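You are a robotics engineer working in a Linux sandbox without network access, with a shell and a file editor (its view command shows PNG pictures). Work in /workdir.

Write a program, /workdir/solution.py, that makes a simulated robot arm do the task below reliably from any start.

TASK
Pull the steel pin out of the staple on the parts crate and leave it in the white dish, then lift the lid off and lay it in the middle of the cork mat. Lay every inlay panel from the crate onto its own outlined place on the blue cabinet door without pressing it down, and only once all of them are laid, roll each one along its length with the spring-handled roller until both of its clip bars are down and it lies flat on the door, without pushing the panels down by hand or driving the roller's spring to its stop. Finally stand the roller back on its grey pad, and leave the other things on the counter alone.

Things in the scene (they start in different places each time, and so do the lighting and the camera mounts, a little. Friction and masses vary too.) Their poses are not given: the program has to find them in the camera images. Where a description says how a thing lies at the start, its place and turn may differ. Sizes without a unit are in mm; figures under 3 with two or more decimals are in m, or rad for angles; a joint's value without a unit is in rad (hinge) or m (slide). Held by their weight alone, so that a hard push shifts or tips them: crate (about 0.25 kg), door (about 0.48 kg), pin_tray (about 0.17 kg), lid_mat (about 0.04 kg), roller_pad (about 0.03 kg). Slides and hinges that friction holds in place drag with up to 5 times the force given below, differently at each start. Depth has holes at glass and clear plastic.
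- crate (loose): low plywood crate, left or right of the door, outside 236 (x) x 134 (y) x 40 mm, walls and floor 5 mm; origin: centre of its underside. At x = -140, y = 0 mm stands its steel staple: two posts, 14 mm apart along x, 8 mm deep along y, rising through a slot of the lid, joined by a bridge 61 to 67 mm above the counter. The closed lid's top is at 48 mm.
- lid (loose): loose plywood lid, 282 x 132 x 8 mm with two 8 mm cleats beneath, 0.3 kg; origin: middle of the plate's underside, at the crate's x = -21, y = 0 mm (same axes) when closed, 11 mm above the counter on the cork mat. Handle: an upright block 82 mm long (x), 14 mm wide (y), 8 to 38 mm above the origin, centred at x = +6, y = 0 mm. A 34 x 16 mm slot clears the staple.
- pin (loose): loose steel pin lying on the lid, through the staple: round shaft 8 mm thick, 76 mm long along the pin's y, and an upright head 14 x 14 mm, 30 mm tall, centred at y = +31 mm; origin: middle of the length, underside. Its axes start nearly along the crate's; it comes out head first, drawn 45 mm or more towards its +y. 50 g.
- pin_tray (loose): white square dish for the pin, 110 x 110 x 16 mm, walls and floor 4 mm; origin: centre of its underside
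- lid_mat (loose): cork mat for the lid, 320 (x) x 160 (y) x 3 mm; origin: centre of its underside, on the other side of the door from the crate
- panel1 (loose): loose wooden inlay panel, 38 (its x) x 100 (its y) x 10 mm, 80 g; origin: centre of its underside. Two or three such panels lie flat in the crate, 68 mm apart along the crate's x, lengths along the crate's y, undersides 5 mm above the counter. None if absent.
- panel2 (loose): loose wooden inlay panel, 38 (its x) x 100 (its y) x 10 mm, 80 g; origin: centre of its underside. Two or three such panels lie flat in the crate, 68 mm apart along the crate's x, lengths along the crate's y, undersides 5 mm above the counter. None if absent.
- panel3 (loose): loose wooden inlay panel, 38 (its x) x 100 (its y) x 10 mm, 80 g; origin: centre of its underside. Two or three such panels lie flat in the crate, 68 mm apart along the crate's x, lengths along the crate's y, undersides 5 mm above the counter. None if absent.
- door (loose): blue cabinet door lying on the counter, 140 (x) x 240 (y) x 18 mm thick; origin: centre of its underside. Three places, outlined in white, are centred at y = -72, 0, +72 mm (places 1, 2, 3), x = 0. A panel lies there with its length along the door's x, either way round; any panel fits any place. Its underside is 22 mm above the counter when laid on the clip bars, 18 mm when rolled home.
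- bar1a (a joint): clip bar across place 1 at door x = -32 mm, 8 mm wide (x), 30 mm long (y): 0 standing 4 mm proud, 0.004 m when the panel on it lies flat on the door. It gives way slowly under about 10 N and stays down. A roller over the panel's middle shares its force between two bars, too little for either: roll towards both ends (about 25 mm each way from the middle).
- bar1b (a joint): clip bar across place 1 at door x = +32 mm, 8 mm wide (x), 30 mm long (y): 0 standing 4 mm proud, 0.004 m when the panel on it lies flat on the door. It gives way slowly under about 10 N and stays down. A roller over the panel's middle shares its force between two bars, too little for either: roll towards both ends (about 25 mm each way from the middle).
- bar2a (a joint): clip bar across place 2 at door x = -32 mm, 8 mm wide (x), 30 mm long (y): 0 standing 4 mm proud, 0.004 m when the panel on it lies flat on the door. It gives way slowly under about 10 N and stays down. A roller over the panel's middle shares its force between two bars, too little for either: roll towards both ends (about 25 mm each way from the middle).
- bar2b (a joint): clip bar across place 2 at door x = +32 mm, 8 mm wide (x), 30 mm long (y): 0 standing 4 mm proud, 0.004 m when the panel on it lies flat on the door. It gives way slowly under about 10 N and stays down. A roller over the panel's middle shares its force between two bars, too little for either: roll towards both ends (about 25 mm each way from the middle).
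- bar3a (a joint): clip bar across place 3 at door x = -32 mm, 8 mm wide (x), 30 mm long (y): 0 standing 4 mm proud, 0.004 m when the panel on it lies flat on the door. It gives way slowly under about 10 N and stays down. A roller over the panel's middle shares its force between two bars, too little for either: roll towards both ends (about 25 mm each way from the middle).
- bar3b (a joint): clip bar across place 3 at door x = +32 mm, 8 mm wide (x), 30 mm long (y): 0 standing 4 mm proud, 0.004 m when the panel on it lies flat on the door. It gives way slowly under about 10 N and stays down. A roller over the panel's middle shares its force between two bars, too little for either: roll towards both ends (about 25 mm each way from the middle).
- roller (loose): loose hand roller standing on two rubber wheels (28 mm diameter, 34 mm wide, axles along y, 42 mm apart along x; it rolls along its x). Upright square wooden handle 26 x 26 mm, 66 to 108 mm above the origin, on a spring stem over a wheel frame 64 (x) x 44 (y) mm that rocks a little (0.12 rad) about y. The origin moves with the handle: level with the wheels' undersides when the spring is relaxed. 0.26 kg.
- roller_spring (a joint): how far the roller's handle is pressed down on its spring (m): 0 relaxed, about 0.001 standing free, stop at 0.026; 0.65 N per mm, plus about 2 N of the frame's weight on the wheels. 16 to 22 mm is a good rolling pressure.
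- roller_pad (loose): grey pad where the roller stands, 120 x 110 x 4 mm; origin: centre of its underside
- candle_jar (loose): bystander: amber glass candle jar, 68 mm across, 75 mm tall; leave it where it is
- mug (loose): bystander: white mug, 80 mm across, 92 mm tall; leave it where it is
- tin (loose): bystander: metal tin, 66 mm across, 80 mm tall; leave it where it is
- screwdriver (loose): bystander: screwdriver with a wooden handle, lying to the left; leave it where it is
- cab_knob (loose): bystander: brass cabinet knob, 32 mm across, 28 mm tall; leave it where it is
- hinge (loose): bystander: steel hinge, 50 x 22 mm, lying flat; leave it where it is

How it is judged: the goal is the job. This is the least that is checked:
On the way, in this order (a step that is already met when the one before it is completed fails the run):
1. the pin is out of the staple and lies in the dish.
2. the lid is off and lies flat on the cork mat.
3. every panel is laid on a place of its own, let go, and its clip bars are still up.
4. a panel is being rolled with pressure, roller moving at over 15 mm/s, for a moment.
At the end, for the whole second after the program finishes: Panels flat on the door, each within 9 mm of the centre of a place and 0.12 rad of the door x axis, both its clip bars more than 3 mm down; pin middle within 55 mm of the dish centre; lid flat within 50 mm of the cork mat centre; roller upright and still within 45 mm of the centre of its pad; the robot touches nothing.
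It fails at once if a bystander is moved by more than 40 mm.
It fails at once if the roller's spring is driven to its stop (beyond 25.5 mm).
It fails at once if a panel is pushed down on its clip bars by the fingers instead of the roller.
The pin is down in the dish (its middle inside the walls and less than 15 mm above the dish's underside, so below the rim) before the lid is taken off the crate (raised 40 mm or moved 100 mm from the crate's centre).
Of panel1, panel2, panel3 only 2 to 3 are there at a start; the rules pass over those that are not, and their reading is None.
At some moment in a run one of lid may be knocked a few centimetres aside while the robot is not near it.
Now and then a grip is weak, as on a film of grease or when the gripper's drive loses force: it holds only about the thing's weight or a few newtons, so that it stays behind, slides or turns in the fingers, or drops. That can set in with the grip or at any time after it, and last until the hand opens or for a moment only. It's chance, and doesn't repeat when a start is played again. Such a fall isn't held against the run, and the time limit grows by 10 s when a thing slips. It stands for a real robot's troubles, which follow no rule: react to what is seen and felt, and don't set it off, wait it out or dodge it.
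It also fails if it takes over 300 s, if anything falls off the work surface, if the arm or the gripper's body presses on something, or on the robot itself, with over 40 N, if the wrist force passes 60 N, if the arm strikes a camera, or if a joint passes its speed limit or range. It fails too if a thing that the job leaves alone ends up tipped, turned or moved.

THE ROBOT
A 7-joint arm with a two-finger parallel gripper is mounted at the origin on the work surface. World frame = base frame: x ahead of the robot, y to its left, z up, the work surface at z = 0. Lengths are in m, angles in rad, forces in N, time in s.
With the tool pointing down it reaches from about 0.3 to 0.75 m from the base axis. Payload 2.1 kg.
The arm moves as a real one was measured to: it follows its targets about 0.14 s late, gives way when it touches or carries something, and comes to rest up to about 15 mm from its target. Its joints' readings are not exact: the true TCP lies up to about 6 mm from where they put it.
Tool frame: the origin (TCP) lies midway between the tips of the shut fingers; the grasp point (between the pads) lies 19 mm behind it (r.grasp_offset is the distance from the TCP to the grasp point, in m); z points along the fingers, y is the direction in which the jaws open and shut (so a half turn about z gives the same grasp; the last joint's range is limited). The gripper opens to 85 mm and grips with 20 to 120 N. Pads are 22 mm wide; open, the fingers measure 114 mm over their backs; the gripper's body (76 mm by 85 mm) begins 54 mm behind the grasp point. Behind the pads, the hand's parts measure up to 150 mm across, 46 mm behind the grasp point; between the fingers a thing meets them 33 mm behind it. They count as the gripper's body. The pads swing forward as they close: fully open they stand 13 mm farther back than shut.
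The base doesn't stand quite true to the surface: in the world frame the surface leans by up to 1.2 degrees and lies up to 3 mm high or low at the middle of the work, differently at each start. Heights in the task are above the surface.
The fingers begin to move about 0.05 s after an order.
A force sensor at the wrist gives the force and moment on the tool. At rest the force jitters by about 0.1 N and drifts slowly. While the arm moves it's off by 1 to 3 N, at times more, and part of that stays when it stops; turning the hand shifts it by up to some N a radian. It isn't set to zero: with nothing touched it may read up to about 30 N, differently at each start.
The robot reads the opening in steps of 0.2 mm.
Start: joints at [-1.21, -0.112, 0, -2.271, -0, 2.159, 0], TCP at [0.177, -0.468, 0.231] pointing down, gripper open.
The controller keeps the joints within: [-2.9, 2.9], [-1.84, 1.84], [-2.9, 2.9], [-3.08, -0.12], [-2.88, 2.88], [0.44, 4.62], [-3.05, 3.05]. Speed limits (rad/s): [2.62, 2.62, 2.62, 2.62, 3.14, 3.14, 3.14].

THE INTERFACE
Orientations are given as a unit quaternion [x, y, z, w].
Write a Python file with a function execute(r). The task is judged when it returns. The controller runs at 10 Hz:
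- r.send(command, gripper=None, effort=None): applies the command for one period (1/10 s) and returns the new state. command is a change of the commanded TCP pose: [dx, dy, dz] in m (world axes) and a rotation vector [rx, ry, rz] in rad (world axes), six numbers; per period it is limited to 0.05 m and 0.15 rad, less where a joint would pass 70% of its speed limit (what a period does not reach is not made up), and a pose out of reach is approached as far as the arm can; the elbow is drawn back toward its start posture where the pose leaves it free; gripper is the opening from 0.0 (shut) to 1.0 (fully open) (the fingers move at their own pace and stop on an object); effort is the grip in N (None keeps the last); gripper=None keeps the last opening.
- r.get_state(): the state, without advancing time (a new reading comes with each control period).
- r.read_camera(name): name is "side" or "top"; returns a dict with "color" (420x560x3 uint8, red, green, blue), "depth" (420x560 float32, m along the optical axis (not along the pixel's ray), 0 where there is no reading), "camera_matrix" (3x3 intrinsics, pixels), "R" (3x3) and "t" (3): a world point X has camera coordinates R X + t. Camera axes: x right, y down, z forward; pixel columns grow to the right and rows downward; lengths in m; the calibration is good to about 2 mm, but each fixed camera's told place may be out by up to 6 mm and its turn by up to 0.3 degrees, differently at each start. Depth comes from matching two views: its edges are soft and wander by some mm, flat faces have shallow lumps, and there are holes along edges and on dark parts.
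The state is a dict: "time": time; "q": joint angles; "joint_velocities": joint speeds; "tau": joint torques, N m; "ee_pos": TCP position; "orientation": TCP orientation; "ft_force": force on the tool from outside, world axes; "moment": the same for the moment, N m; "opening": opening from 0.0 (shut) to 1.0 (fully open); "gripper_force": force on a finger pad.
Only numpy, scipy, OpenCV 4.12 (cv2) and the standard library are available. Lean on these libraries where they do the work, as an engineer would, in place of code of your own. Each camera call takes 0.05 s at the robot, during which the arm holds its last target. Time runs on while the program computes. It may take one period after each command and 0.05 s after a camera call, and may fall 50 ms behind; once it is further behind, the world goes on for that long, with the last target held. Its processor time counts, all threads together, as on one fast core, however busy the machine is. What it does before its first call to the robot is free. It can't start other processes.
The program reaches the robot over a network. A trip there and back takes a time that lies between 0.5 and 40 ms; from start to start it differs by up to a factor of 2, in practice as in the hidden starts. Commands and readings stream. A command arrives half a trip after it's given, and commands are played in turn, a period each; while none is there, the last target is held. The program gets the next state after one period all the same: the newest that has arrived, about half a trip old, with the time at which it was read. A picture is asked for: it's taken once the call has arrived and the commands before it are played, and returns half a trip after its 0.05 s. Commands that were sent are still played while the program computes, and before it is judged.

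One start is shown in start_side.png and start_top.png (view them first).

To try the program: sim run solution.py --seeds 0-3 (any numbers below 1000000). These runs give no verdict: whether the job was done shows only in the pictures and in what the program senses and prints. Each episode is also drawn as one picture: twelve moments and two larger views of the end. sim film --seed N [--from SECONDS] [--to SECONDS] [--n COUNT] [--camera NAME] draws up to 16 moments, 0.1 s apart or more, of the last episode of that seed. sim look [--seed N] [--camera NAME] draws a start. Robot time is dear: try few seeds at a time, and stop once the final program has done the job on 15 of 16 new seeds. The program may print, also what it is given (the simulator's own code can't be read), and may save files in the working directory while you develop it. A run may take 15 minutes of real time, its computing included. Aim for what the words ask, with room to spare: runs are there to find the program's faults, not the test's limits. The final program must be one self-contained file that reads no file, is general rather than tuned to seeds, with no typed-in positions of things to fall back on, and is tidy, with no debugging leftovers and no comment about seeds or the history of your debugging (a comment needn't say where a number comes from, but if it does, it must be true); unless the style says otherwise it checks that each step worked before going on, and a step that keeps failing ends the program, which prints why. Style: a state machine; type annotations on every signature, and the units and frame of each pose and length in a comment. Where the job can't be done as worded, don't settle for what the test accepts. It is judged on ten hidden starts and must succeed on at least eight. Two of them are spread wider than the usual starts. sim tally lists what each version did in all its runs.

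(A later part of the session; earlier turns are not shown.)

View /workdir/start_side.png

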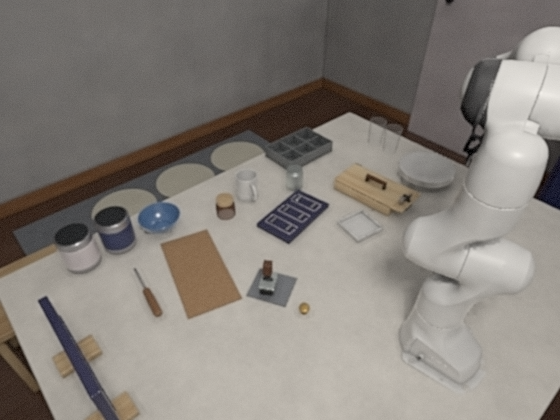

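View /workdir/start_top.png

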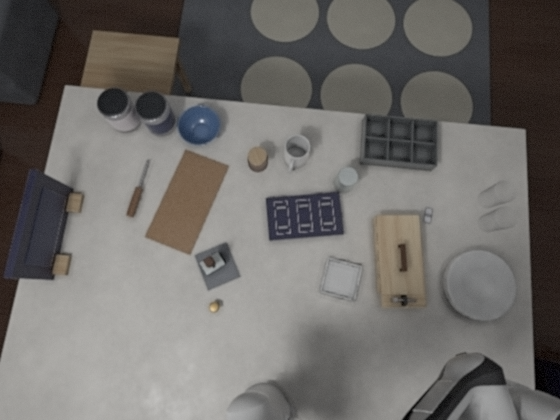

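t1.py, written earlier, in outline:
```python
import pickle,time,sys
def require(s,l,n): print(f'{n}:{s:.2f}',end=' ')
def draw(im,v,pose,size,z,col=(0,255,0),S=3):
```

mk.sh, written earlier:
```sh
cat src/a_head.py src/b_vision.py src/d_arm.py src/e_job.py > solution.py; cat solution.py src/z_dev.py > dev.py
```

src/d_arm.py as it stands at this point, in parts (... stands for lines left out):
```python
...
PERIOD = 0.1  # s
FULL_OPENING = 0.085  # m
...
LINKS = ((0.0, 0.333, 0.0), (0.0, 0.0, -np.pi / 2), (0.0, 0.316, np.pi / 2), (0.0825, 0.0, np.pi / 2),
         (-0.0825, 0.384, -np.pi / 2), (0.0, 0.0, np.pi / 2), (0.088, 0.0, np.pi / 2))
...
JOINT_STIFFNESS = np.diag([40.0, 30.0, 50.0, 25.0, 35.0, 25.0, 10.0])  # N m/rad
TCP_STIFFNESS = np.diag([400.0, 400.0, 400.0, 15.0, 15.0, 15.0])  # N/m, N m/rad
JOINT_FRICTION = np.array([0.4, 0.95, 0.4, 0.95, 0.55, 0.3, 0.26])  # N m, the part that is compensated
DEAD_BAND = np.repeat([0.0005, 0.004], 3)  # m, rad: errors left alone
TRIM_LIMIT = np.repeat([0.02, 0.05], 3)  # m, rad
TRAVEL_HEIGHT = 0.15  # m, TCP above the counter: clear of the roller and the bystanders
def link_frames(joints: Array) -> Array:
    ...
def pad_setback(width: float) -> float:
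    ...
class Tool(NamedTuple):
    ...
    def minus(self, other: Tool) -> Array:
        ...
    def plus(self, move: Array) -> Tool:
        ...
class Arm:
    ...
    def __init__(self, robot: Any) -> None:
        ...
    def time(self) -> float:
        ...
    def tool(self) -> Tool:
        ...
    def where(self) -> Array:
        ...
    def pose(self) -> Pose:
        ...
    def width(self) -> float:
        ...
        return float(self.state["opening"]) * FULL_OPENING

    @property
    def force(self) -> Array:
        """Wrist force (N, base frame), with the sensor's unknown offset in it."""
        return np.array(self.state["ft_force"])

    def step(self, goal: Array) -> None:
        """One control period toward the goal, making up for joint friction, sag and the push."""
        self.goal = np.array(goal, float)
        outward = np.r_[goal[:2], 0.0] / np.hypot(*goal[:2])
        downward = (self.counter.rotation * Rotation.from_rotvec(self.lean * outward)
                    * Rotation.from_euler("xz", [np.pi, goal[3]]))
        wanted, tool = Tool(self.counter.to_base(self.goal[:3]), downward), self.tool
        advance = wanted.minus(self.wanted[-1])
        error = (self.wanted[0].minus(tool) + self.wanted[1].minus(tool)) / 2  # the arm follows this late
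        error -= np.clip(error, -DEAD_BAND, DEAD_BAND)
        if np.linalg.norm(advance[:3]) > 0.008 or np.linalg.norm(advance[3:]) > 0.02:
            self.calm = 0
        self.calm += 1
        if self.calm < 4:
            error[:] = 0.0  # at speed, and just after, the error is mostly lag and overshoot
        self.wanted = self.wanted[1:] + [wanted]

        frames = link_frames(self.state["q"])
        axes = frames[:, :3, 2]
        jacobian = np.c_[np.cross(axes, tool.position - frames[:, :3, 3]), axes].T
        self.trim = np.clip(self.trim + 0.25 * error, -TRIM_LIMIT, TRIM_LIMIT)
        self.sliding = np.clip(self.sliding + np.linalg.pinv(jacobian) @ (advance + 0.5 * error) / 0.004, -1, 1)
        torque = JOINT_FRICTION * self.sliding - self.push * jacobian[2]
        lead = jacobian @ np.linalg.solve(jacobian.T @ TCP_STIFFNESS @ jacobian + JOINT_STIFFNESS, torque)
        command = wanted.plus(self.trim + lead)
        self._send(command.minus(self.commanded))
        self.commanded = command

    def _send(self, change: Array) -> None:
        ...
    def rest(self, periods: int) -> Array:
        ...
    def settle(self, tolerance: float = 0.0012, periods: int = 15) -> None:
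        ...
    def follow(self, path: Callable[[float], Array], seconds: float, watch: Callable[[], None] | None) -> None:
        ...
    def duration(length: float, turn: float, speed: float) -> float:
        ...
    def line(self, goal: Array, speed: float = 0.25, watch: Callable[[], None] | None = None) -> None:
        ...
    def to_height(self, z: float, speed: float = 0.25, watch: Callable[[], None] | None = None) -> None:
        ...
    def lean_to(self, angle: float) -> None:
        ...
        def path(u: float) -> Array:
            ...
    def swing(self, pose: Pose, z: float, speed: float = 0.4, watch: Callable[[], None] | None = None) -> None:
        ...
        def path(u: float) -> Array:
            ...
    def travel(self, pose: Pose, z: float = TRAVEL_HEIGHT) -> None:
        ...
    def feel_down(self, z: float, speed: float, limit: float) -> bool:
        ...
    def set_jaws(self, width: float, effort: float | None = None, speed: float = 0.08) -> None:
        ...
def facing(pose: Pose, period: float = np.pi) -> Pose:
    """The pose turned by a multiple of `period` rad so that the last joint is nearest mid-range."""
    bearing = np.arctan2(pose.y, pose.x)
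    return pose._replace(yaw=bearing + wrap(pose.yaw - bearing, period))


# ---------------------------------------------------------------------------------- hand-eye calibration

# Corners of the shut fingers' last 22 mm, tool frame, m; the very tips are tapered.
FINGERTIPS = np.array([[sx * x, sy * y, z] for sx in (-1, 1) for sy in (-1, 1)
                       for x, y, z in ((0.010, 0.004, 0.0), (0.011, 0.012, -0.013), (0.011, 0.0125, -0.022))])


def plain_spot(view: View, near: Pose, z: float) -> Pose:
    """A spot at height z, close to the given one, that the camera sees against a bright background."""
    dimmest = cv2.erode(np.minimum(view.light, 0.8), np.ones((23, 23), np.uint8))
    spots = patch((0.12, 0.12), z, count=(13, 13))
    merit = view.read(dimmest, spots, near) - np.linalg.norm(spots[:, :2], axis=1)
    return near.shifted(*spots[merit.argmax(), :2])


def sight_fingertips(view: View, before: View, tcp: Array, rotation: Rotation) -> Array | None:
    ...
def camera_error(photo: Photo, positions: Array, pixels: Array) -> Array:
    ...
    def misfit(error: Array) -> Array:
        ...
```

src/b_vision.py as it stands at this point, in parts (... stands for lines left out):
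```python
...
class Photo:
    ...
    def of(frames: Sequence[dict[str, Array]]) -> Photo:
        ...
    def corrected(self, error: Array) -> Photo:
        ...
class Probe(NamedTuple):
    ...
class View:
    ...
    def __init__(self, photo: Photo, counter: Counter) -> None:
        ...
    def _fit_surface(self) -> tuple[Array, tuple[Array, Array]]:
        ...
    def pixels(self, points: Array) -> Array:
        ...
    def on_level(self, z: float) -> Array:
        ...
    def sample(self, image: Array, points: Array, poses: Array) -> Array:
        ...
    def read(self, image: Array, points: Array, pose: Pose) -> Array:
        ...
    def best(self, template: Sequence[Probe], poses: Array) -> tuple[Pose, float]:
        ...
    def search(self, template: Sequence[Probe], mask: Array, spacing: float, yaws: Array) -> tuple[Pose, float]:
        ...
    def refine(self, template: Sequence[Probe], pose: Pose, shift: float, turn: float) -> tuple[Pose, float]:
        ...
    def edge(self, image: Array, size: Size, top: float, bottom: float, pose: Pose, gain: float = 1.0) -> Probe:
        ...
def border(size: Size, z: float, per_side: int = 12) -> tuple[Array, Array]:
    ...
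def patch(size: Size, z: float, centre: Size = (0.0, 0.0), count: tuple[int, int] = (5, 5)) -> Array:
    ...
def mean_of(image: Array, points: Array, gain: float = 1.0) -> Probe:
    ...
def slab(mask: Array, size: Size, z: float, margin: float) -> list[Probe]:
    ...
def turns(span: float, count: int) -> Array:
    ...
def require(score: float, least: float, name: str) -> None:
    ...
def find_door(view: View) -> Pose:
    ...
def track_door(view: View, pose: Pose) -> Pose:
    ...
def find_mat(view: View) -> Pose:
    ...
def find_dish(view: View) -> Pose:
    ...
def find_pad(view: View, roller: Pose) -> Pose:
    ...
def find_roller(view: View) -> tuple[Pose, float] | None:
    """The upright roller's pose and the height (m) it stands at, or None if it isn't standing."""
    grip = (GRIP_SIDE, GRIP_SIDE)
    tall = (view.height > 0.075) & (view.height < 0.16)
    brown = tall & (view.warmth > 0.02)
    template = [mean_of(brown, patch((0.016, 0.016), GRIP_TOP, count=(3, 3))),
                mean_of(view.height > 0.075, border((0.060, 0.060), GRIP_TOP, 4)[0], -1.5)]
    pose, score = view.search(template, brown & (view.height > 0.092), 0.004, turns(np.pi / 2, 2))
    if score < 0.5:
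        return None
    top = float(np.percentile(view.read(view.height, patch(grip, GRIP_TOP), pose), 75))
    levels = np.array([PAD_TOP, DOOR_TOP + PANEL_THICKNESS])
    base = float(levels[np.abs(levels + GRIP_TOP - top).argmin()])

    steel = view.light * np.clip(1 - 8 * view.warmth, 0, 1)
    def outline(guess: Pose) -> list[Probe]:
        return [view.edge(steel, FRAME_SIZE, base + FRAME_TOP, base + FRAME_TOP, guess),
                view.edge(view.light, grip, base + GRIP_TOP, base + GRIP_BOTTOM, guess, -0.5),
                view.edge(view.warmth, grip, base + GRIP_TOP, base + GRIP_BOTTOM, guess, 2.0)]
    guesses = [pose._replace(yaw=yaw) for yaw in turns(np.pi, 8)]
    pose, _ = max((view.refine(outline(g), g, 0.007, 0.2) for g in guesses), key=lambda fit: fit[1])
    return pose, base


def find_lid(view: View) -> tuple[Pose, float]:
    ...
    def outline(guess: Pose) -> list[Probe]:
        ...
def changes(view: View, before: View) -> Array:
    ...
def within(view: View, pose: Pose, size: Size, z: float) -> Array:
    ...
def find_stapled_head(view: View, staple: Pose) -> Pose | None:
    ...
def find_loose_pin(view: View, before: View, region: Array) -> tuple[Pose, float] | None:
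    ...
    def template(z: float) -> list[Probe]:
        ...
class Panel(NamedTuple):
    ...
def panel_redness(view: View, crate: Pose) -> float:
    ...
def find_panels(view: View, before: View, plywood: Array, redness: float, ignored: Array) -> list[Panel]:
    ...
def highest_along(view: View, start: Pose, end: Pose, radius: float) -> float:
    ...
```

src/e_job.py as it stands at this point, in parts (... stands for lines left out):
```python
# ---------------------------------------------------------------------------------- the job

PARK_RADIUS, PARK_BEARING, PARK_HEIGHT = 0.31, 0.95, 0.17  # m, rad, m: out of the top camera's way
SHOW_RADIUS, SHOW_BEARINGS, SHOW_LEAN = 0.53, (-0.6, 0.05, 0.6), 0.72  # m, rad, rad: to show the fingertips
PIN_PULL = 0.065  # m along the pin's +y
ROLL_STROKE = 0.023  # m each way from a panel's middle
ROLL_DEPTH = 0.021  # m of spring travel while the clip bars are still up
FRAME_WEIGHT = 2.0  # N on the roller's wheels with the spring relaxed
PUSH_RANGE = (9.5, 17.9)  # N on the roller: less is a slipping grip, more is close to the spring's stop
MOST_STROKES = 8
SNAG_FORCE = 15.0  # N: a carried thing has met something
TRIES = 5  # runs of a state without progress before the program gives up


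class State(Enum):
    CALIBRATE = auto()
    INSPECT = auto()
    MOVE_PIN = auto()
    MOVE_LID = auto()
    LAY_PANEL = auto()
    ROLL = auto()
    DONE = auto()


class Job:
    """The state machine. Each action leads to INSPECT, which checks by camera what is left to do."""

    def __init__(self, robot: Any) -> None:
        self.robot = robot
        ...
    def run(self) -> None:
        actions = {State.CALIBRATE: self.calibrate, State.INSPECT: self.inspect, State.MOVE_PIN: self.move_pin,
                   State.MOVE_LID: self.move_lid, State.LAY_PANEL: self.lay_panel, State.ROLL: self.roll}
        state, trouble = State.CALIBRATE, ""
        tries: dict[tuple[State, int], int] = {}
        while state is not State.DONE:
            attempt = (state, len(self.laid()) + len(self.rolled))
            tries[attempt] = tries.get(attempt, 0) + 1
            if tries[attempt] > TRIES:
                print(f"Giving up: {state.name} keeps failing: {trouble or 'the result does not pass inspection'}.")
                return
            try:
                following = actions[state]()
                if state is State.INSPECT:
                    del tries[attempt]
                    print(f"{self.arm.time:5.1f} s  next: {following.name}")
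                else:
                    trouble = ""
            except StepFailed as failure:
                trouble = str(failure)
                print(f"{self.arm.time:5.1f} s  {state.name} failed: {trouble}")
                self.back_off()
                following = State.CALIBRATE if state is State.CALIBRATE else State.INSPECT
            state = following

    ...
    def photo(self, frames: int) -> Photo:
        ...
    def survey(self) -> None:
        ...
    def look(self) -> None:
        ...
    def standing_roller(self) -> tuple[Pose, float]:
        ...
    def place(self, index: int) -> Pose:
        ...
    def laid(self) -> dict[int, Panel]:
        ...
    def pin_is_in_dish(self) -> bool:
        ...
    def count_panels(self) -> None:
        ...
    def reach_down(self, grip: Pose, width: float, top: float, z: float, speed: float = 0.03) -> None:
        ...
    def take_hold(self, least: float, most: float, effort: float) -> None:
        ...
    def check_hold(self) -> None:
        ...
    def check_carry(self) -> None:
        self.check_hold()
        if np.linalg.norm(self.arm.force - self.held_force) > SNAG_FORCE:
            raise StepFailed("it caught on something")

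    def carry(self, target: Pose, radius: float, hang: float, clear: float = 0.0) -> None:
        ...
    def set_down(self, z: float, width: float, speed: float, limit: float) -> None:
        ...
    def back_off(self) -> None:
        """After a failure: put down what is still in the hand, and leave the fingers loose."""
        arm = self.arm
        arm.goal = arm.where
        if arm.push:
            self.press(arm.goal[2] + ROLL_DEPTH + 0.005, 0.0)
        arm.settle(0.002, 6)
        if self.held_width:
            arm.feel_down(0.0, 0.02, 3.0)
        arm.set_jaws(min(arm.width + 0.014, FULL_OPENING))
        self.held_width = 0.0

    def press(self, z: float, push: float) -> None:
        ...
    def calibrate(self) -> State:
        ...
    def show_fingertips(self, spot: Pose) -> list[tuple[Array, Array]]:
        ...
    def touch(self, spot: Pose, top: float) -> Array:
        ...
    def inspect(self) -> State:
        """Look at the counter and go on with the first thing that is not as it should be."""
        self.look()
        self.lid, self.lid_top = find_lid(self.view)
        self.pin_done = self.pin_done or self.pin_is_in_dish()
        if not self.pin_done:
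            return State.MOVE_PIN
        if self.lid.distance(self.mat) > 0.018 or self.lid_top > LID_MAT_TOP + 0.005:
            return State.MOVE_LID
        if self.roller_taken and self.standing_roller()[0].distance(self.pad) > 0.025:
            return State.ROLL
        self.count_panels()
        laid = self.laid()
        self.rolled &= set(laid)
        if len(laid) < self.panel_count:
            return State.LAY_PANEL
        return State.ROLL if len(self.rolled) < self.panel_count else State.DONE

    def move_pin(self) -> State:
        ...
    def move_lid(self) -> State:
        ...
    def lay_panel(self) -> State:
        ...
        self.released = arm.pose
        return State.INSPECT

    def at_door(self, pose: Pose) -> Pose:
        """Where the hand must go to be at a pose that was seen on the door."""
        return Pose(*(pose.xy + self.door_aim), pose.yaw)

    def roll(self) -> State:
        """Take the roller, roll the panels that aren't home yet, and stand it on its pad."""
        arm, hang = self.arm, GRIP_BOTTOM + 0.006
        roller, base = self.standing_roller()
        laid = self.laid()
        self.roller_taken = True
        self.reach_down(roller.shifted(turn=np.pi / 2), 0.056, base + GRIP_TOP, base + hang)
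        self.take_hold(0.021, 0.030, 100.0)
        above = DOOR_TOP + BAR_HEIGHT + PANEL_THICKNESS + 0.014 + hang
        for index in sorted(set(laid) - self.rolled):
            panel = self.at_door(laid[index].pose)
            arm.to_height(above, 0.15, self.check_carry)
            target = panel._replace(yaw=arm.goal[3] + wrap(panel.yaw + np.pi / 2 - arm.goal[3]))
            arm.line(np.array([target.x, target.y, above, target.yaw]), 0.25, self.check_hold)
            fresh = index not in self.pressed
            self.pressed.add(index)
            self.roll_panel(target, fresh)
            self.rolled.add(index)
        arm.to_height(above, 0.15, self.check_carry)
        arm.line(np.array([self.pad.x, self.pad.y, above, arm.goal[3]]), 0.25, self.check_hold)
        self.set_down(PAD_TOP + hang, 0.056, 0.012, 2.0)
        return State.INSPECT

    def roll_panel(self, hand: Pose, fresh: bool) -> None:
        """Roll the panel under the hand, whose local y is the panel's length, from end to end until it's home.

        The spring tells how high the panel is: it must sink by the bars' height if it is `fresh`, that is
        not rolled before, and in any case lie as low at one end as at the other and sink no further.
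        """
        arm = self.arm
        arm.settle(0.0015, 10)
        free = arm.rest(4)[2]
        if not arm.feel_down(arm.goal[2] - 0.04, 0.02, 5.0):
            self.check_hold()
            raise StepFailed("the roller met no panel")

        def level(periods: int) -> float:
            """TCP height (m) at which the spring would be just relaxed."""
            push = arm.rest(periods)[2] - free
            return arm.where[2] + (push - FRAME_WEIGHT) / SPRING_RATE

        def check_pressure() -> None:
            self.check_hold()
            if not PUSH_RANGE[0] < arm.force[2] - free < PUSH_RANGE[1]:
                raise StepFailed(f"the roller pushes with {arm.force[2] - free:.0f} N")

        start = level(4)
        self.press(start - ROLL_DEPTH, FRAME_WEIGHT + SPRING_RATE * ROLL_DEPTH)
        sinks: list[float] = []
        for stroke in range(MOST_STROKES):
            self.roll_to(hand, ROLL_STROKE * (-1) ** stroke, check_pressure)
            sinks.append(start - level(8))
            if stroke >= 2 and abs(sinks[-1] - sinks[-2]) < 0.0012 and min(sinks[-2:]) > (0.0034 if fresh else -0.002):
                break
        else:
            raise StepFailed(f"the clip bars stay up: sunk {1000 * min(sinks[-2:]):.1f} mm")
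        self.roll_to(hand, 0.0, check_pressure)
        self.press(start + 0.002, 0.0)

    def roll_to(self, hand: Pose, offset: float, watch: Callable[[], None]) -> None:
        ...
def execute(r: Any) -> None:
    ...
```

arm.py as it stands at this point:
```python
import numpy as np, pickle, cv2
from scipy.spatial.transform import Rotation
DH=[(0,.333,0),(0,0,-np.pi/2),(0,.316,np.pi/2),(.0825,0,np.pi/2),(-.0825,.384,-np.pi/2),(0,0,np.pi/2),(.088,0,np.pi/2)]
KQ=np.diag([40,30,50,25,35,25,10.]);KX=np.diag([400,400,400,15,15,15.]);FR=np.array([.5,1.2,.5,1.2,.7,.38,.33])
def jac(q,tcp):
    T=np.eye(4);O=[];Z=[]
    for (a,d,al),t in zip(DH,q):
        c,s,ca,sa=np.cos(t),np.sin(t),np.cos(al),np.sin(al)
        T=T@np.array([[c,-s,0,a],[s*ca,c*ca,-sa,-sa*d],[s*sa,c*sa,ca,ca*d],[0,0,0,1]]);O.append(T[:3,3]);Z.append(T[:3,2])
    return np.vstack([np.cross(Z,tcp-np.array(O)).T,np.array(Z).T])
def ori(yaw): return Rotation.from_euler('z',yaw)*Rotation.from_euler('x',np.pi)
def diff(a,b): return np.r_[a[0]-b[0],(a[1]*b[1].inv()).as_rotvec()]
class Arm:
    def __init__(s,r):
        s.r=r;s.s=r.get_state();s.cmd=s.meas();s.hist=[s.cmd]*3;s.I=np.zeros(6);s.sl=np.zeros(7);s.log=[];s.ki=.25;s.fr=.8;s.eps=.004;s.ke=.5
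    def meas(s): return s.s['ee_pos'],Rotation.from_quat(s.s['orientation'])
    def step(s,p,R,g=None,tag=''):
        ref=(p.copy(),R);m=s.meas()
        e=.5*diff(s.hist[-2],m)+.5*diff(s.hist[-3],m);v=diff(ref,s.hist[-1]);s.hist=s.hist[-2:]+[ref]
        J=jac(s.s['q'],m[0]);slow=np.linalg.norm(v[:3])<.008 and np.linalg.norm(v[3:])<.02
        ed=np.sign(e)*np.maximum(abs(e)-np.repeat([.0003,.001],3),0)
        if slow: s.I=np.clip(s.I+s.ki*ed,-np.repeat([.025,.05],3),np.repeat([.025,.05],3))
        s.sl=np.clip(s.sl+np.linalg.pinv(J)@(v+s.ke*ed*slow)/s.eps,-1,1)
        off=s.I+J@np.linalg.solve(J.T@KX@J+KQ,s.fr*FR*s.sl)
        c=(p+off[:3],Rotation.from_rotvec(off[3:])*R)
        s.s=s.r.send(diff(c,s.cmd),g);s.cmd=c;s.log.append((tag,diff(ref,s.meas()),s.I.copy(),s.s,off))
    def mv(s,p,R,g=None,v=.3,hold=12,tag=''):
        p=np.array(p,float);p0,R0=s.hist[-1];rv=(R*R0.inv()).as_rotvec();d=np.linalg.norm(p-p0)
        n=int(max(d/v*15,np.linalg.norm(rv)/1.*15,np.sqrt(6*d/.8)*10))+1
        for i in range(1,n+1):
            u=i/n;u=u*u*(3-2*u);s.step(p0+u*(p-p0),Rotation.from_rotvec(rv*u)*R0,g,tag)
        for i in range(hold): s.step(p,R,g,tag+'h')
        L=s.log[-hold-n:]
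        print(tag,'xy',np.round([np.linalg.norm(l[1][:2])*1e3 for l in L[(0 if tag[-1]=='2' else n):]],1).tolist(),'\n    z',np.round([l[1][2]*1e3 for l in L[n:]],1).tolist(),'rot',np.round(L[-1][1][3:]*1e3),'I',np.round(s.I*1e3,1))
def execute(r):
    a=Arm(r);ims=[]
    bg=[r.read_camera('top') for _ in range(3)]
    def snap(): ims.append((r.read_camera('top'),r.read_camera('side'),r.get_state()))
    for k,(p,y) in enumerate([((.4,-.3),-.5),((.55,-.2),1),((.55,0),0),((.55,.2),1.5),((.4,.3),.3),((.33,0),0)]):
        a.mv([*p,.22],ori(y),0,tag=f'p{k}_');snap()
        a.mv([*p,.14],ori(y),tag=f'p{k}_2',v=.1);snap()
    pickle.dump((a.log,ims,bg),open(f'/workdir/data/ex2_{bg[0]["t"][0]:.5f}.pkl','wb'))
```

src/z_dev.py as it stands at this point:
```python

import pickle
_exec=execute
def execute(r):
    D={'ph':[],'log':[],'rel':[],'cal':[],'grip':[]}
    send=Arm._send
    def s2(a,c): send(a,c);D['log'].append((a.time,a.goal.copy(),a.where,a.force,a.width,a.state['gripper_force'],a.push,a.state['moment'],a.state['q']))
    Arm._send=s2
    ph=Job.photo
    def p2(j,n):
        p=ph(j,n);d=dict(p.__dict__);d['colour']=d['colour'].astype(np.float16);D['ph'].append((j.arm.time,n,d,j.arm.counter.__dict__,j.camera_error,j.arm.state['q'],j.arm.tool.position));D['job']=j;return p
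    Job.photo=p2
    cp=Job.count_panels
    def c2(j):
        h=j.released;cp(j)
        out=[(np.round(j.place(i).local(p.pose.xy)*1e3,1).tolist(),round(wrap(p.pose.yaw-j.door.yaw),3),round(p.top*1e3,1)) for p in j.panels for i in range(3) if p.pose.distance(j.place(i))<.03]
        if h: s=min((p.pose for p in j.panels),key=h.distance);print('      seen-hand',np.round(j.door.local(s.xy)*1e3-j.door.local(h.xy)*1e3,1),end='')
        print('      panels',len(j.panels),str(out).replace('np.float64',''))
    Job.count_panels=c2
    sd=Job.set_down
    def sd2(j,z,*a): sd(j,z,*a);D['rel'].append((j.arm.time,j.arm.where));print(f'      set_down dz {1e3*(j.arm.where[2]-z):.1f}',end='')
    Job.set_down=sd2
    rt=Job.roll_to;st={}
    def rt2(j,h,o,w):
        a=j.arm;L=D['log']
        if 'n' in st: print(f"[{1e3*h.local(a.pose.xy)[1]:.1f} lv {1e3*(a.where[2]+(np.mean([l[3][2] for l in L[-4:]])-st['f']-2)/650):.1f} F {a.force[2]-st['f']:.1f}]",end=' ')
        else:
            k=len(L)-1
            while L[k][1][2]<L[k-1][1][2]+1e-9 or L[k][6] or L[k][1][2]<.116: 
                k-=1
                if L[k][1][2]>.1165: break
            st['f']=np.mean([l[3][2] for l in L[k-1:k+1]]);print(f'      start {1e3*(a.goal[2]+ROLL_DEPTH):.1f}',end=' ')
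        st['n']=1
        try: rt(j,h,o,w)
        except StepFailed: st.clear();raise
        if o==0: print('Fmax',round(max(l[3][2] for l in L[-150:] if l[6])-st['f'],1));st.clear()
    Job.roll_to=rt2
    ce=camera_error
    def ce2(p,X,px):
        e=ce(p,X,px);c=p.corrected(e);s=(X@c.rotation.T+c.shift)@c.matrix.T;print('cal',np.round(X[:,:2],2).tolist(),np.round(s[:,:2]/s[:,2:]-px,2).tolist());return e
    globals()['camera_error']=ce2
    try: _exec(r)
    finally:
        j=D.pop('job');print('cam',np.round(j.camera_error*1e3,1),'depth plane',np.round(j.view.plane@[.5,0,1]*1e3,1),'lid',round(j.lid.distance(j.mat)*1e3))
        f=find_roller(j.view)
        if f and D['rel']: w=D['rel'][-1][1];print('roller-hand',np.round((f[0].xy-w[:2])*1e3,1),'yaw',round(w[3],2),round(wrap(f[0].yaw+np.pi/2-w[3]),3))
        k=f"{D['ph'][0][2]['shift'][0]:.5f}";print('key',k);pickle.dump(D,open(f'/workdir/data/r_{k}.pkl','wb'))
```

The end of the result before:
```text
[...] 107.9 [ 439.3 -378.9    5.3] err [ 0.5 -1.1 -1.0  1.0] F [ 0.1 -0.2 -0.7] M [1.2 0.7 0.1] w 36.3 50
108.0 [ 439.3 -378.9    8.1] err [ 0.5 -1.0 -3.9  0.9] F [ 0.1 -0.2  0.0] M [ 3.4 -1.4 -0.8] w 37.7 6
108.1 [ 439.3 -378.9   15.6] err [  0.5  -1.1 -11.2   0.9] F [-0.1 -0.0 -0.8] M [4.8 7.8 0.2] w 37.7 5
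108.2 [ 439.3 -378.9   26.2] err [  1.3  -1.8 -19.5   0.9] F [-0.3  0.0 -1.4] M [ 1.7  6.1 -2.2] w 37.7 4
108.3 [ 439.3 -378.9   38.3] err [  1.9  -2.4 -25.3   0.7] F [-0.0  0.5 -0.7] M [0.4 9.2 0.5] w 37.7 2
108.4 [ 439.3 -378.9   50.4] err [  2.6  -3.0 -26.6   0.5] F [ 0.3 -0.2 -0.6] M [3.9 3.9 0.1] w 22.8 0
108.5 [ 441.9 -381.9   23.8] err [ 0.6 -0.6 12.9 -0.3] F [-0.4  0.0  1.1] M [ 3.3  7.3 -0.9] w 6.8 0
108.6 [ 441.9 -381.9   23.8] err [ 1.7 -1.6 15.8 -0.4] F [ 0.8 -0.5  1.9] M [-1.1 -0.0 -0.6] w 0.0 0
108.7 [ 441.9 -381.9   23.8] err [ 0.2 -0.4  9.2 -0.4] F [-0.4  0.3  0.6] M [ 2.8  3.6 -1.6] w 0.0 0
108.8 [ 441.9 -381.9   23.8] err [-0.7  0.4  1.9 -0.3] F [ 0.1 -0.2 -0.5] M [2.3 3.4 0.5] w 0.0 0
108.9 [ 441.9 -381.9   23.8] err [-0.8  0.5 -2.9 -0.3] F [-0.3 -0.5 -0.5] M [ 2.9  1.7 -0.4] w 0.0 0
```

```bash
cd /workdir; cat > v9.py <<'E'
import t1
from t1 import *
np.set_printoptions(suppress=True,precision=1,linewidth=200)
def P(p): d=dict(p[2]);d['colour']=d['colour'].astype(np.float32);return Photo(**d)
Ds={k:pickle.load(open(f'data/r_{k}.pkl','rb')) for k in sys.argv[1:]}
T=[]
for zt,y0 in((0,4),(2,4),(3,3),(4,2)):
  t1.FINGERTIPS=np.array([[sx*x,sy*y,z] for sx in(-1,1) for sy in(-1,1) for x,y,z in((10,y0,zt),(11,12,-13),(11,12.5,-22))])*1e-3;print(zt)
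  for k,D in Ds.items():
    f=P(D['ph'][0]);b=View(f,Counter());X=[];U=[]
    for p in D['ph'][1:4]:
        v=View(P(p),Counter());R=Rotation.from_matrix(link_frames(p[5])[-1][:3,:3]);px=sight_fingertips(v,b,p[6],R);X.append(p[6]);U.append(px)
        if zt==3:
            d=np.linalg.solve(v.projection[:,:3],np.r_[px,1]);Y=v.eye+d*(p[6][2]-v.eye[2])/d[2]
            im=cv2.warpAffine(np.clip(P(p).colour[...,::-1]*1.3,0,255).astype(np.uint8),np.array([[8,0,150-8*px[0]],[0,8,150-8*px[1]]]),(300,300),flags=cv2.INTER_CUBIC)
            cv2.polylines(im,[cv2.convexHull(((v.pixels(Y+R.apply(t1.FINGERTIPS))-px)*8+150).round().astype(np.int32))],True,(0,0,255));T.append(im)
    X=np.array(X);e=camera_error(f,X,np.array(U));c=f.corrected(e);s=(X@c.rotation.T+c.shift)@c.matrix.T
    print(e*1e3,(s[:,:2]/s[:,2:]-U).ravel(),'plane',(View(c,Counter()).plane-list(D['ph'][-1][3].values()))@[.5,0,1]*1e3)
T+=[T[0]*0]*(-len(T)%6)
cv2.imwrite('a.png',np.vstack([np.hstack(T[i:i+6]) for i in range(0,len(T),6)]))
E
python3 v9.py 0.04059 0.06549 0.01606 -0.02935
```

View /workdir/a.png

```text
0
[ 4.6 -5.4  9.7 -2.2 -2.   2.1] [ 0.2 -0.2  0.1  0.1 -0.2  0. ] plane 11.297984136261382
[-2.9  0.5  6.8 -0.3  0.8  0.7] [ 0.2 -0.  -0.1 -0.  -0.1  0.1] plane 10.457772366648028
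[ 0.7  0.7  8.3  1.8 -0.7  1.1] [-0.2 -0.1  0.7 -0.2 -0.5  0.2] plane 11.812556513042988
[ 4.3  0.1 13.  -0.1 -2.2  5.3] [ 0.1 -0.3  0.3 -0.  -0.4  0.3] plane -1.441882142752612
2
[ 5.2 -5.8  6.4 -1.9 -2.1  1.7] [ 0.  -0.2  0.3  0.1 -0.3  0. ] plane 7.993122982494085
[-2.5 -0.1  4.4  0.   0.8  0.8] [ 0.  -0.1  0.2  0.  -0.2  0.1] plane 8.025274208727884
[ 1.5  2.5  4.5  0.9 -0.8  2. ] [ 0.1 -0.1  0.  -0.1 -0.1  0.1] plane 7.99356268648397
[ 4.8 -0.7  9.9  0.4 -2.2  5.5] [-0.1 -0.4  0.6  0.  -0.5  0.2] plane -4.538074606590321
3
[ 5.3 -5.8  5.7 -1.9 -2.1  1.7] [ 0.  -0.2  0.3  0.1 -0.3  0. ] plane 7.330556476926916
[-2.3 -0.3  3.6  0.1  0.7  1.1] [-0.  -0.1  0.3  0.1 -0.2  0.1] plane 7.254394288316451
[ 1.3  2.6  5.2  0.8 -0.8  1.9] [ 0.1 -0.1 -0.  -0.1 -0.1  0.1] plane 8.742714837577347
[ 4.8 -0.8  9.6  0.4 -2.2  5.3] [-0.1 -0.3  0.6  0.  -0.5  0.2] plane -4.759854851179761
4
[ 5.2 -5.8  5.9 -1.8 -2.1  2. ] [ 0.  -0.2  0.4  0.1 -0.3  0.1] plane 7.551432572968176
[-2.3 -0.2  4.   0.1  0.7  1.5] [-0.1 -0.1  0.3  0.  -0.2  0.1] plane 7.624617709423095
[ 1.2  2.6  5.6  0.9 -0.8  1.9] [ 0.1 -0.1 -0.  -0.1 -0.1  0.1] plane 9.109273289076036
[ 4.9 -0.7  9.6  0.2 -2.2  5.3] [-0.1 -0.3  0.5  0.1 -0.5  0.2] plane -4.832678498872487
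```

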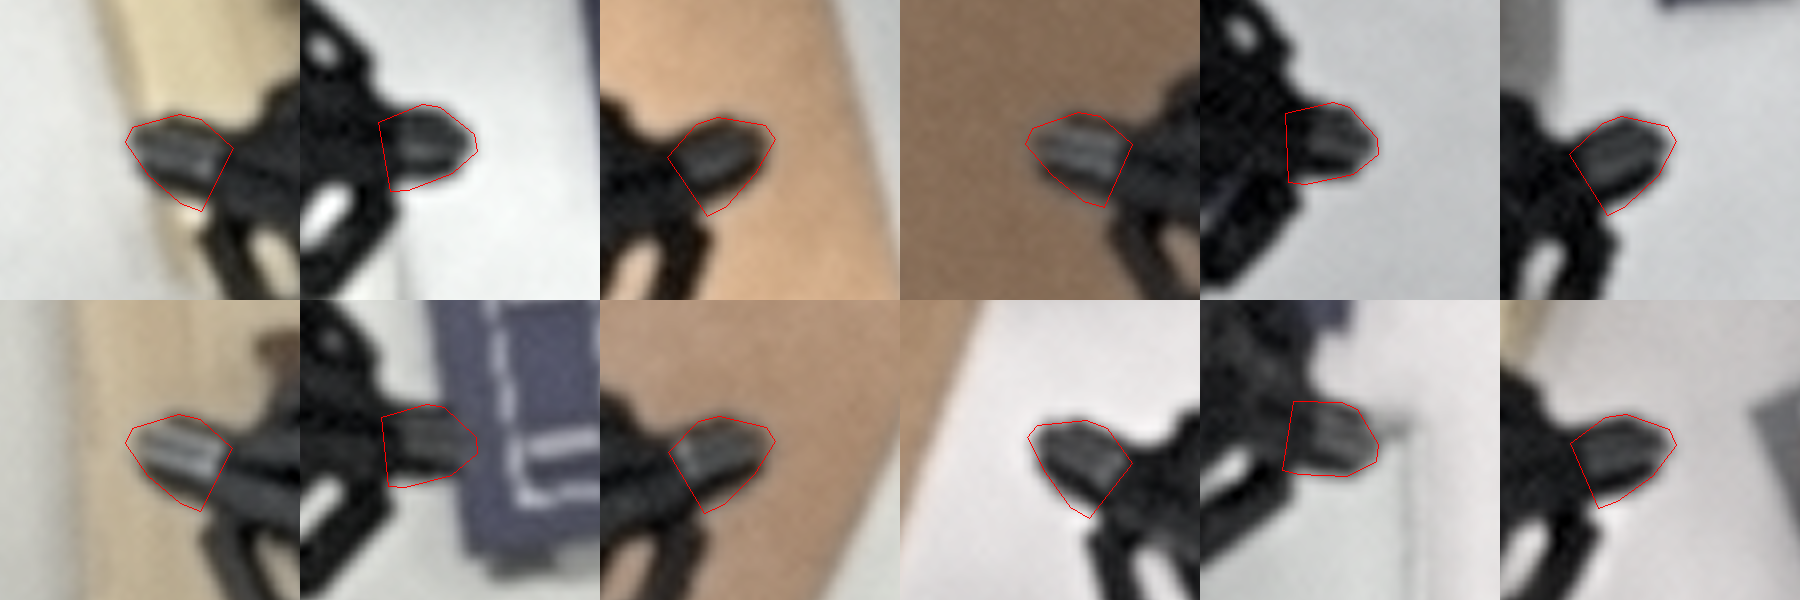

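```bash
cd /workdir; python3 - <<'E'
s=open('src/d_arm.py').read()
s=s.replace("((0.010, 0.004, 0.0), (0.011, 0.012","((0.010, 0.004, 0.0025), (0.011, 0.012")
s=s.replace("# Corners of the shut fingers' last 22 mm, tool frame, m; the very tips are tapered.","# Corners of the shut fingers' tapered ends as their blurred silhouette shows them: tool frame, m.")
s=s.replace("patch((0.12, 0.12), z, count=(13, 13))","patch((0.20, 0.14), z, count=(21, 15))").replace("- np.linalg.norm(spots[:, :2], axis=1)","- 0.7 * np.linalg.norm(spots[:, :2], axis=1)")
s=s.replace('''    def step(self, goal: Array) -> None:
        """One control period toward the goal, making up for joint friction, sag and the push."""''','''    def step(self, goal: Array, untrimmed: Sequence[float] = (0.0, 0.0)) -> None:
        """One control period toward the goal, making up for joint friction, sag and the push.

        Errors along `untrimmed`, a level unit vector, are left for the caller to correct.
        """''')
s=s.replace('''        error -= np.clip(error, -DEAD''','''        error[:2] -= (error[:2] @ untrimmed) * np.array(untrimmed)
        error -= np.clip(error, -DEAD''')
open('src/d_arm.py','w').write(s)

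s=open('src/b_vision.py').read()
s=s.replace('''    levels = np.array([PAD_TOP, DOOR_TOP + PANEL_THICKNESS])
    base = float(levels[np.abs(levels + GRIP_TOP - top).argmin()])
''','''    base = PAD_TOP if top - GRIP_TOP < DOOR_TOP * 0.7 else top - GRIP_TOP
''')
open('src/b_vision.py','w').write(s)

s=open('src/e_job.py').read()
s=s.replace("    ROLL = auto()\n","    ROLL = auto()\n    STOW_ROLLER = auto()\n")
s=s.replace("State.LAY_PANEL: self.lay_panel, State.ROLL: self.roll}","State.LAY_PANEL: self.lay_panel, State.ROLL: self.roll,\n                   State.STOW_ROLLER: self.stow_roller}")
s=s.replace('''        if self.roller_taken and self.standing_roller()[0].distance(self.pad) > 0.025:
            return State.ROLL
''','''        if self.standing_roller()[0].distance(self.pad) > (0.025 if self.roller_taken else 0.07):
            return State.STOW_ROLLER
''')
a=s.index('    def roll(self)');b=s.index('    def roll_panel')
s=s[:a]+'''    def roll(self) -> State:
        """Take the roller, roll the panels that aren't home yet, and stand it back on its pad."""
        arm, laid = self.arm, self.laid()
        self.take_roller()
        try:
            for index in sorted(set(laid) - self.rolled):
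                panel = self.at_door(laid[index].pose)
                hand = panel._replace(yaw=arm.goal[3] + wrap(panel.yaw + np.pi / 2 - arm.goal[3]))
                self.carry_roller(hand)
                fresh = index not in self.pressed
                self.pressed.add(index)
                self.roll_panel(hand, fresh)
                self.rolled.add(index)
        finally:
            if self.held_width:
                self.put_roller_back()
        return State.INSPECT

    def stow_roller(self) -> State:
        self.take_roller()
        self.put_roller_back()
        return State.INSPECT

    def take_roller(self) -> None:
        """Grip the handle with the jaws along the rolling direction, which centres it that way."""
        roller, base = self.standing_roller()
        self.roller_taken = True
        self.reach_down(roller.shifted(turn=np.pi / 2), 0.056, base + GRIP_TOP, base + ROLLER_HANG)
        self.take_hold(0.021, 0.030, 100.0)

    def carry_roller(self, hand: Pose) -> None:
        """Take the pressure off and bring the hand to the pose, the wheels just clear of the panels."""
        arm, z = self.arm, DOOR_TOP + BAR_HEIGHT + PANEL_THICKNESS + 0.014 + ROLLER_HANG
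        if arm.push:
            self.press(arm.goal[2] + ROLL_DEPTH, 0.0)
        arm.to_height(z, 0.15, self.check_carry)
        arm.line(np.array([hand.x, hand.y, z, hand.yaw]), 0.25, self.check_hold)

    def put_roller_back(self) -> None:
        self.carry_roller(self.pad._replace(yaw=self.arm.goal[3]))
        self.set_down(PAD_TOP + ROLLER_HANG, 0.056, 0.012, 2.0)

'''+s[b:]
s=s.replace("ROLL_STROKE =","ROLLER_HANG = GRIP_BOTTOM + 0.006  # m from the wheels' undersides up to the TCP that holds the roller\nROLL_STROKE =",1)
a=s.index('        def level(periods');b=s.index('def execute')
s=s[:a]+'''        def check_pressure() -> float:
            """The TCP height (m) at which the spring would be just relaxed."""
            self.check_hold()
            push = arm.force[2] - free
            if not PUSH_RANGE[0] < push < PUSH_RANGE[1]:
                raise StepFailed(f"the roller pushes with {push:.0f} N")
            return arm.where[2] + (push - FRAME_WEIGHT) / SPRING_RATE

        first_push = arm.rest(4)[2] - free
        start = arm.where[2] + (first_push - FRAME_WEIGHT) / SPRING_RATE
        self.press(start - ROLL_DEPTH, FRAME_WEIGHT + SPRING_RATE * ROLL_DEPTH)
        sinks: list[float] = []
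        for stroke in range(MOST_STROKES):
            sinks.append(start - self.roll_to(hand, ROLL_STROKE * (-1) ** stroke, 6, check_pressure))
            if stroke >= 2 and abs(sinks[-1] - sinks[-2]) < 0.0012 and min(sinks[-2:]) > (0.0034 if fresh else -0.002):
                self.roll_to(hand, 0.0, 1, check_pressure)
                return
        raise StepFailed(f"the clip bars stay up: sunk {1000 * min(sinks[-2:]):.1f} mm")

    def roll_to(self, hand: Pose, offset: float, dwell: int, gauge: Callable[[], float]) -> float:
        """Roll to `offset` m along the local y of `hand`, stay `dwell` periods; gives the gauge's mean there.

        The stroke is steered by where the hand will coast to, because a wheel that overruns the
        panel's end shoots the panel off its place.
        """
        arm = self.arm
        direction = hand.shifted(dy=1.0).xy - hand.xy
        aim, here = hand.local(arm.goal[:2])[1], hand.local(arm.pose.xy)[1]
        readings = []
        for _ in range(70):
            before, here = here, hand.local(arm.pose.xy)[1]
            left = offset - here - 3.5 * (here - before)
            aim += np.clip(0.3 * left, -0.003, 0.003) * (abs(left) > 0.001)
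            if abs(aim - here) > 0.025:
                break
            arm.step(np.r_[hand.shifted(dy=aim).xy, arm.goal[2:]], direction)
            reading = gauge()
            if abs(offset - here) < 0.003:
                readings.append(reading)
                if len(readings) == dwell:
                    return float(np.mean(readings[dwell // 3:]))
        raise StepFailed("the roller does not roll")


'''+s[b:]
s=s.replace('''        arm.goal = arm.where
        if arm.push:
            self.press(arm.goal[2] + ROLL_DEPTH + 0.005, 0.0)
        arm.settle(0.002, 6)
''','''        arm.settle(0.002, 6)
        if arm.push:
            self.press(arm.goal[2] + ROLL_DEPTH, 0.0)
''')
s=s.replace('''            raise StepFailed("it caught on something")''','''            self.arm.goal = self.arm.where
            raise StepFailed("it caught on something")''')
s=s.replace("ROLL_DEPTH = 0.021 ","ROLL_DEPTH = 0.0205 ")
open('src/e_job.py','w').write(s)

s=open('src/z_dev.py').read()
a=s.index("    rt=Job.roll_to");b=s.index("    ce=camera_error")
s=s[:a]+'''    rt=Job.roll_to;st={}
    def rt2(j,h,o,d,w):
        a=j.arm;L=D['log'];n=len(L);free=[c.cell_contents for c in w.__closure__ if isinstance(c.cell_contents,float)][0]
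        start=a.goal[2]+ROLL_DEPTH
        if o==0 or not st: pass
        g=rt(j,h,o,d,w);x=np.array([h.local(l[2][:2])[1] for l in L[n:]]);F=[l[3][2]-free for l in L[n:]]
        if o: print(f"[{1e3*(x*np.sign(o)).max():.0f} sink {1e3*(start-g):.1f} F {min(F):.1f}-{max(F):.1f} {len(x)/10}s]",end=' ')
        else: print(f'v {abs(np.diff(x)).max()*1e4:.0f} start {start*1e3:.1f}')
        return g
    Job.roll_to=rt2
    if SIDEWAYS:
        ca=Job.carry
        def ca2(j,t,rad,*a):
            if rad==.075 and 'side' not in st: st['side']=1;t=facing(j.door.shifted(turn=np.pi/2))
            ca(j,t,rad,*a)
        Job.carry=ca2
    fl=find_lid
    def fl2(v):
        o=fl(v)
        if st.pop('lid',0): w=D['rel'][-1][1];print('      lid-hand',np.round(Pose(*w[[0,1,3]]).local(o[0].xy)*1e3,1),'y',round(w[1],2),end='')
        return o
    globals()['find_lid']=fl2
    ml=Job.move_lid
    def ml2(j): o=ml(j);st['lid']=1;return o
    Job.move_lid=ml2
'''+s[b:]
s=s.replace("_exec=execute","_exec=execute\nSIDEWAYS=1").replace("j.door.local(h.xy)*1e3,1),end='')","j.door.local(h.xy)*1e3,1),round(wrap(s.yaw-h.yaw),3),end='')")
open('src/z_dev.py','w').write(s)
E
sh mk.sh; sim run dev.py --seeds 4-7
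```

```text
seed 4: ran (85.03 s, 0.07 s of it while the program computed)
  peaks (forces smoothed over 0.04 s; joint_speed as a share of its limit): {'wrist_N': 10.18, 'joint_speed': 0.46}
  printed:
    cal [[0.44, -0.32], [0.44, -0.01], [0.4, 0.25]] [[-0.01, -0.33], [0.4, 0.04], [-0.39, 0.22]]
     27.4 s  next: MOVE_PIN
          set_down dz -1.5 45.0 s  next: MOVE_LID
          set_down dz -0.6      lid-hand [-4.1  0.1] y -0.24      panels 2 []
     62.6 s  next: LAY_PANEL
          set_down dz -4.8 79.9 s  INSPECT failed: only 1 panels are to be seen
     81.0 s  INSPECT failed: only 1 panels are to be seen
     81.6 s  INSPECT failed: only 1 panels are to be seen
     82.4 s  INSPECT failed: only 1 panels are to be seen
     83.1 s  INSPECT failed: only 1 panels are to be seen
    Giving up: INSPECT keeps failing: only 1 panels are to be seen.
    cam [ 5.  -0.3  9.2  0.2 -2.3  5.8] depth plane -5.5 lid 3
    roller-hand [-192.7   83.2] yaw 1.59 0.209
    key -0.02935
seed 5: ran (101.29 s, 0.07 s of it while the program computed)
  peaks (forces smoothed over 0.04 s; joint_speed as a share of its limit): {'wrist_N': 9.71, 'joint_speed': 0.46}
  printed:
    cal [[0.46, -0.4], [0.51, 0.03], [0.47, 0.24]] [[0.1, -0.22], [0.07, -0.01], [-0.17, 0.18]]
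     28.3 s  next: MOVE_PIN
          set_down dz 1.0 49.0 s  next: MOVE_LID
          set_down dz 1.0      lid-hand [-2.2 -1.4] y 0.42      panels 2 []
     68.6 s  next: LAY_PANEL
     75.7 s  LAY_PANEL failed: the fingers met something 9 mm early
          panels 2 []
     79.6 s  next: LAY_PANEL
          set_down dz -4.6 95.9 s  INSPECT failed: only 1 panels are to be seen
     97.0 s  INSPECT failed: only 1 panels are to be seen
     97.7 s  INSPECT failed: only 1 panels are to be seen
     98.7 s  INSPECT failed: only 1 panels are to be seen
     99.4 s  INSPECT failed: only 1 panels are to be seen
    Giving up: INSPECT keeps failing: only 1 panels are to be seen.
    cam [ 2.5  0.   8.9 -0.9 -1.5  4.2] depth plane 6.6 lid 2
    roller-hand [-202.7  -85.2] yaw -1.61 -0.056
    key 0.06712
seed 6: ran (90.25 s, 0.06 s of it while the program computed)
  peaks (forces smoothed over 0.04 s; joint_speed as a share of its limit): {'wrist_N': 7.01, 'joint_speed': 0.44}
  printed:
    cal [[0.45, -0.25], [0.51, -0.03], [0.44, 0.32]] [[-0.1, -0.02], [0.29, -0.03], [-0.19, 0.0]]
     30.1 s  next: MOVE_PIN
          set_down dz -0.7 47.0 s  next: MOVE_LID
          set_down dz 1.2      lid-hand [-2.6 -1.7] y -0.41      panels 2 []
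     64.6 s  next: LAY_PANEL
          set_down dz -5.0 85.0 s  INSPECT failed: only 1 panels are to be seen
     86.1 s  INSPECT failed: only 1 panels are to be seen
     86.8 s  INSPECT failed: only 1 panels are to be seen
     87.6 s  INSPECT failed: only 1 panels are to be seen
     88.3 s  INSPECT failed: only 1 panels are to be seen
    Giving up: INSPECT keeps failing: only 1 panels are to be seen.
    cam [ 4.1  1.   4.7  1.2 -1.7 -0.3] depth plane 6.5 lid 3
    roller-hand [-221.7 -123.5] yaw -1.41 -0.205
    key -0.00658
seed 7: ran (91.52 s, 0.07 s of it while the program computed)
  peaks (forces smoothed over 0.04 s; joint_speed as a share of its limit): {'wrist_N': 6.57, 'joint_speed': 0.46}
  printed:
    cal [[0.46, -0.4], [0.51, 0.03], [0.44, 0.34]] [[0.08, 0.11], [0.08, -0.16], [-0.18, 0.0]]
     28.7 s  next: MOVE_PIN
          set_down dz -1.5 46.9 s  next: MOVE_LID
          set_down dz -4.5      lid-hand [-2.1 -0.6] y 0.28      panels 3 []
     65.3 s  next: LAY_PANEL
          set_down dz -4.7 86.4 s  INSPECT failed: only 2 panels are to be seen
     87.5 s  INSPECT failed: only 2 panels are to be seen
     88.2 s  INSPECT failed: only 2 panels are to be seen
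     88.9 s  INSPECT failed: only 2 panels are to be seen
     89.6 s  INSPECT failed: only 2 panels are to be seen
    Giving up: INSPECT keeps failing: only 2 panels are to be seen.
    cam [ 2.6  1.1 10.4  0.8 -1.5 -1.4] depth plane 9.4 lid 3
    roller-hand [-236.5  136.7] yaw 1.46 -0.061
    key -0.03568
seed 4 drawn, picture: /workdir/pics/film_28_4.png
seed 5 drawn, picture: /workdir/pics/film_28_5.png
seed 6 drawn, picture: /workdir/pics/film_28_6.png
seed 7 drawn, picture: /workdir/pics/film_28_7.png
4 run
```

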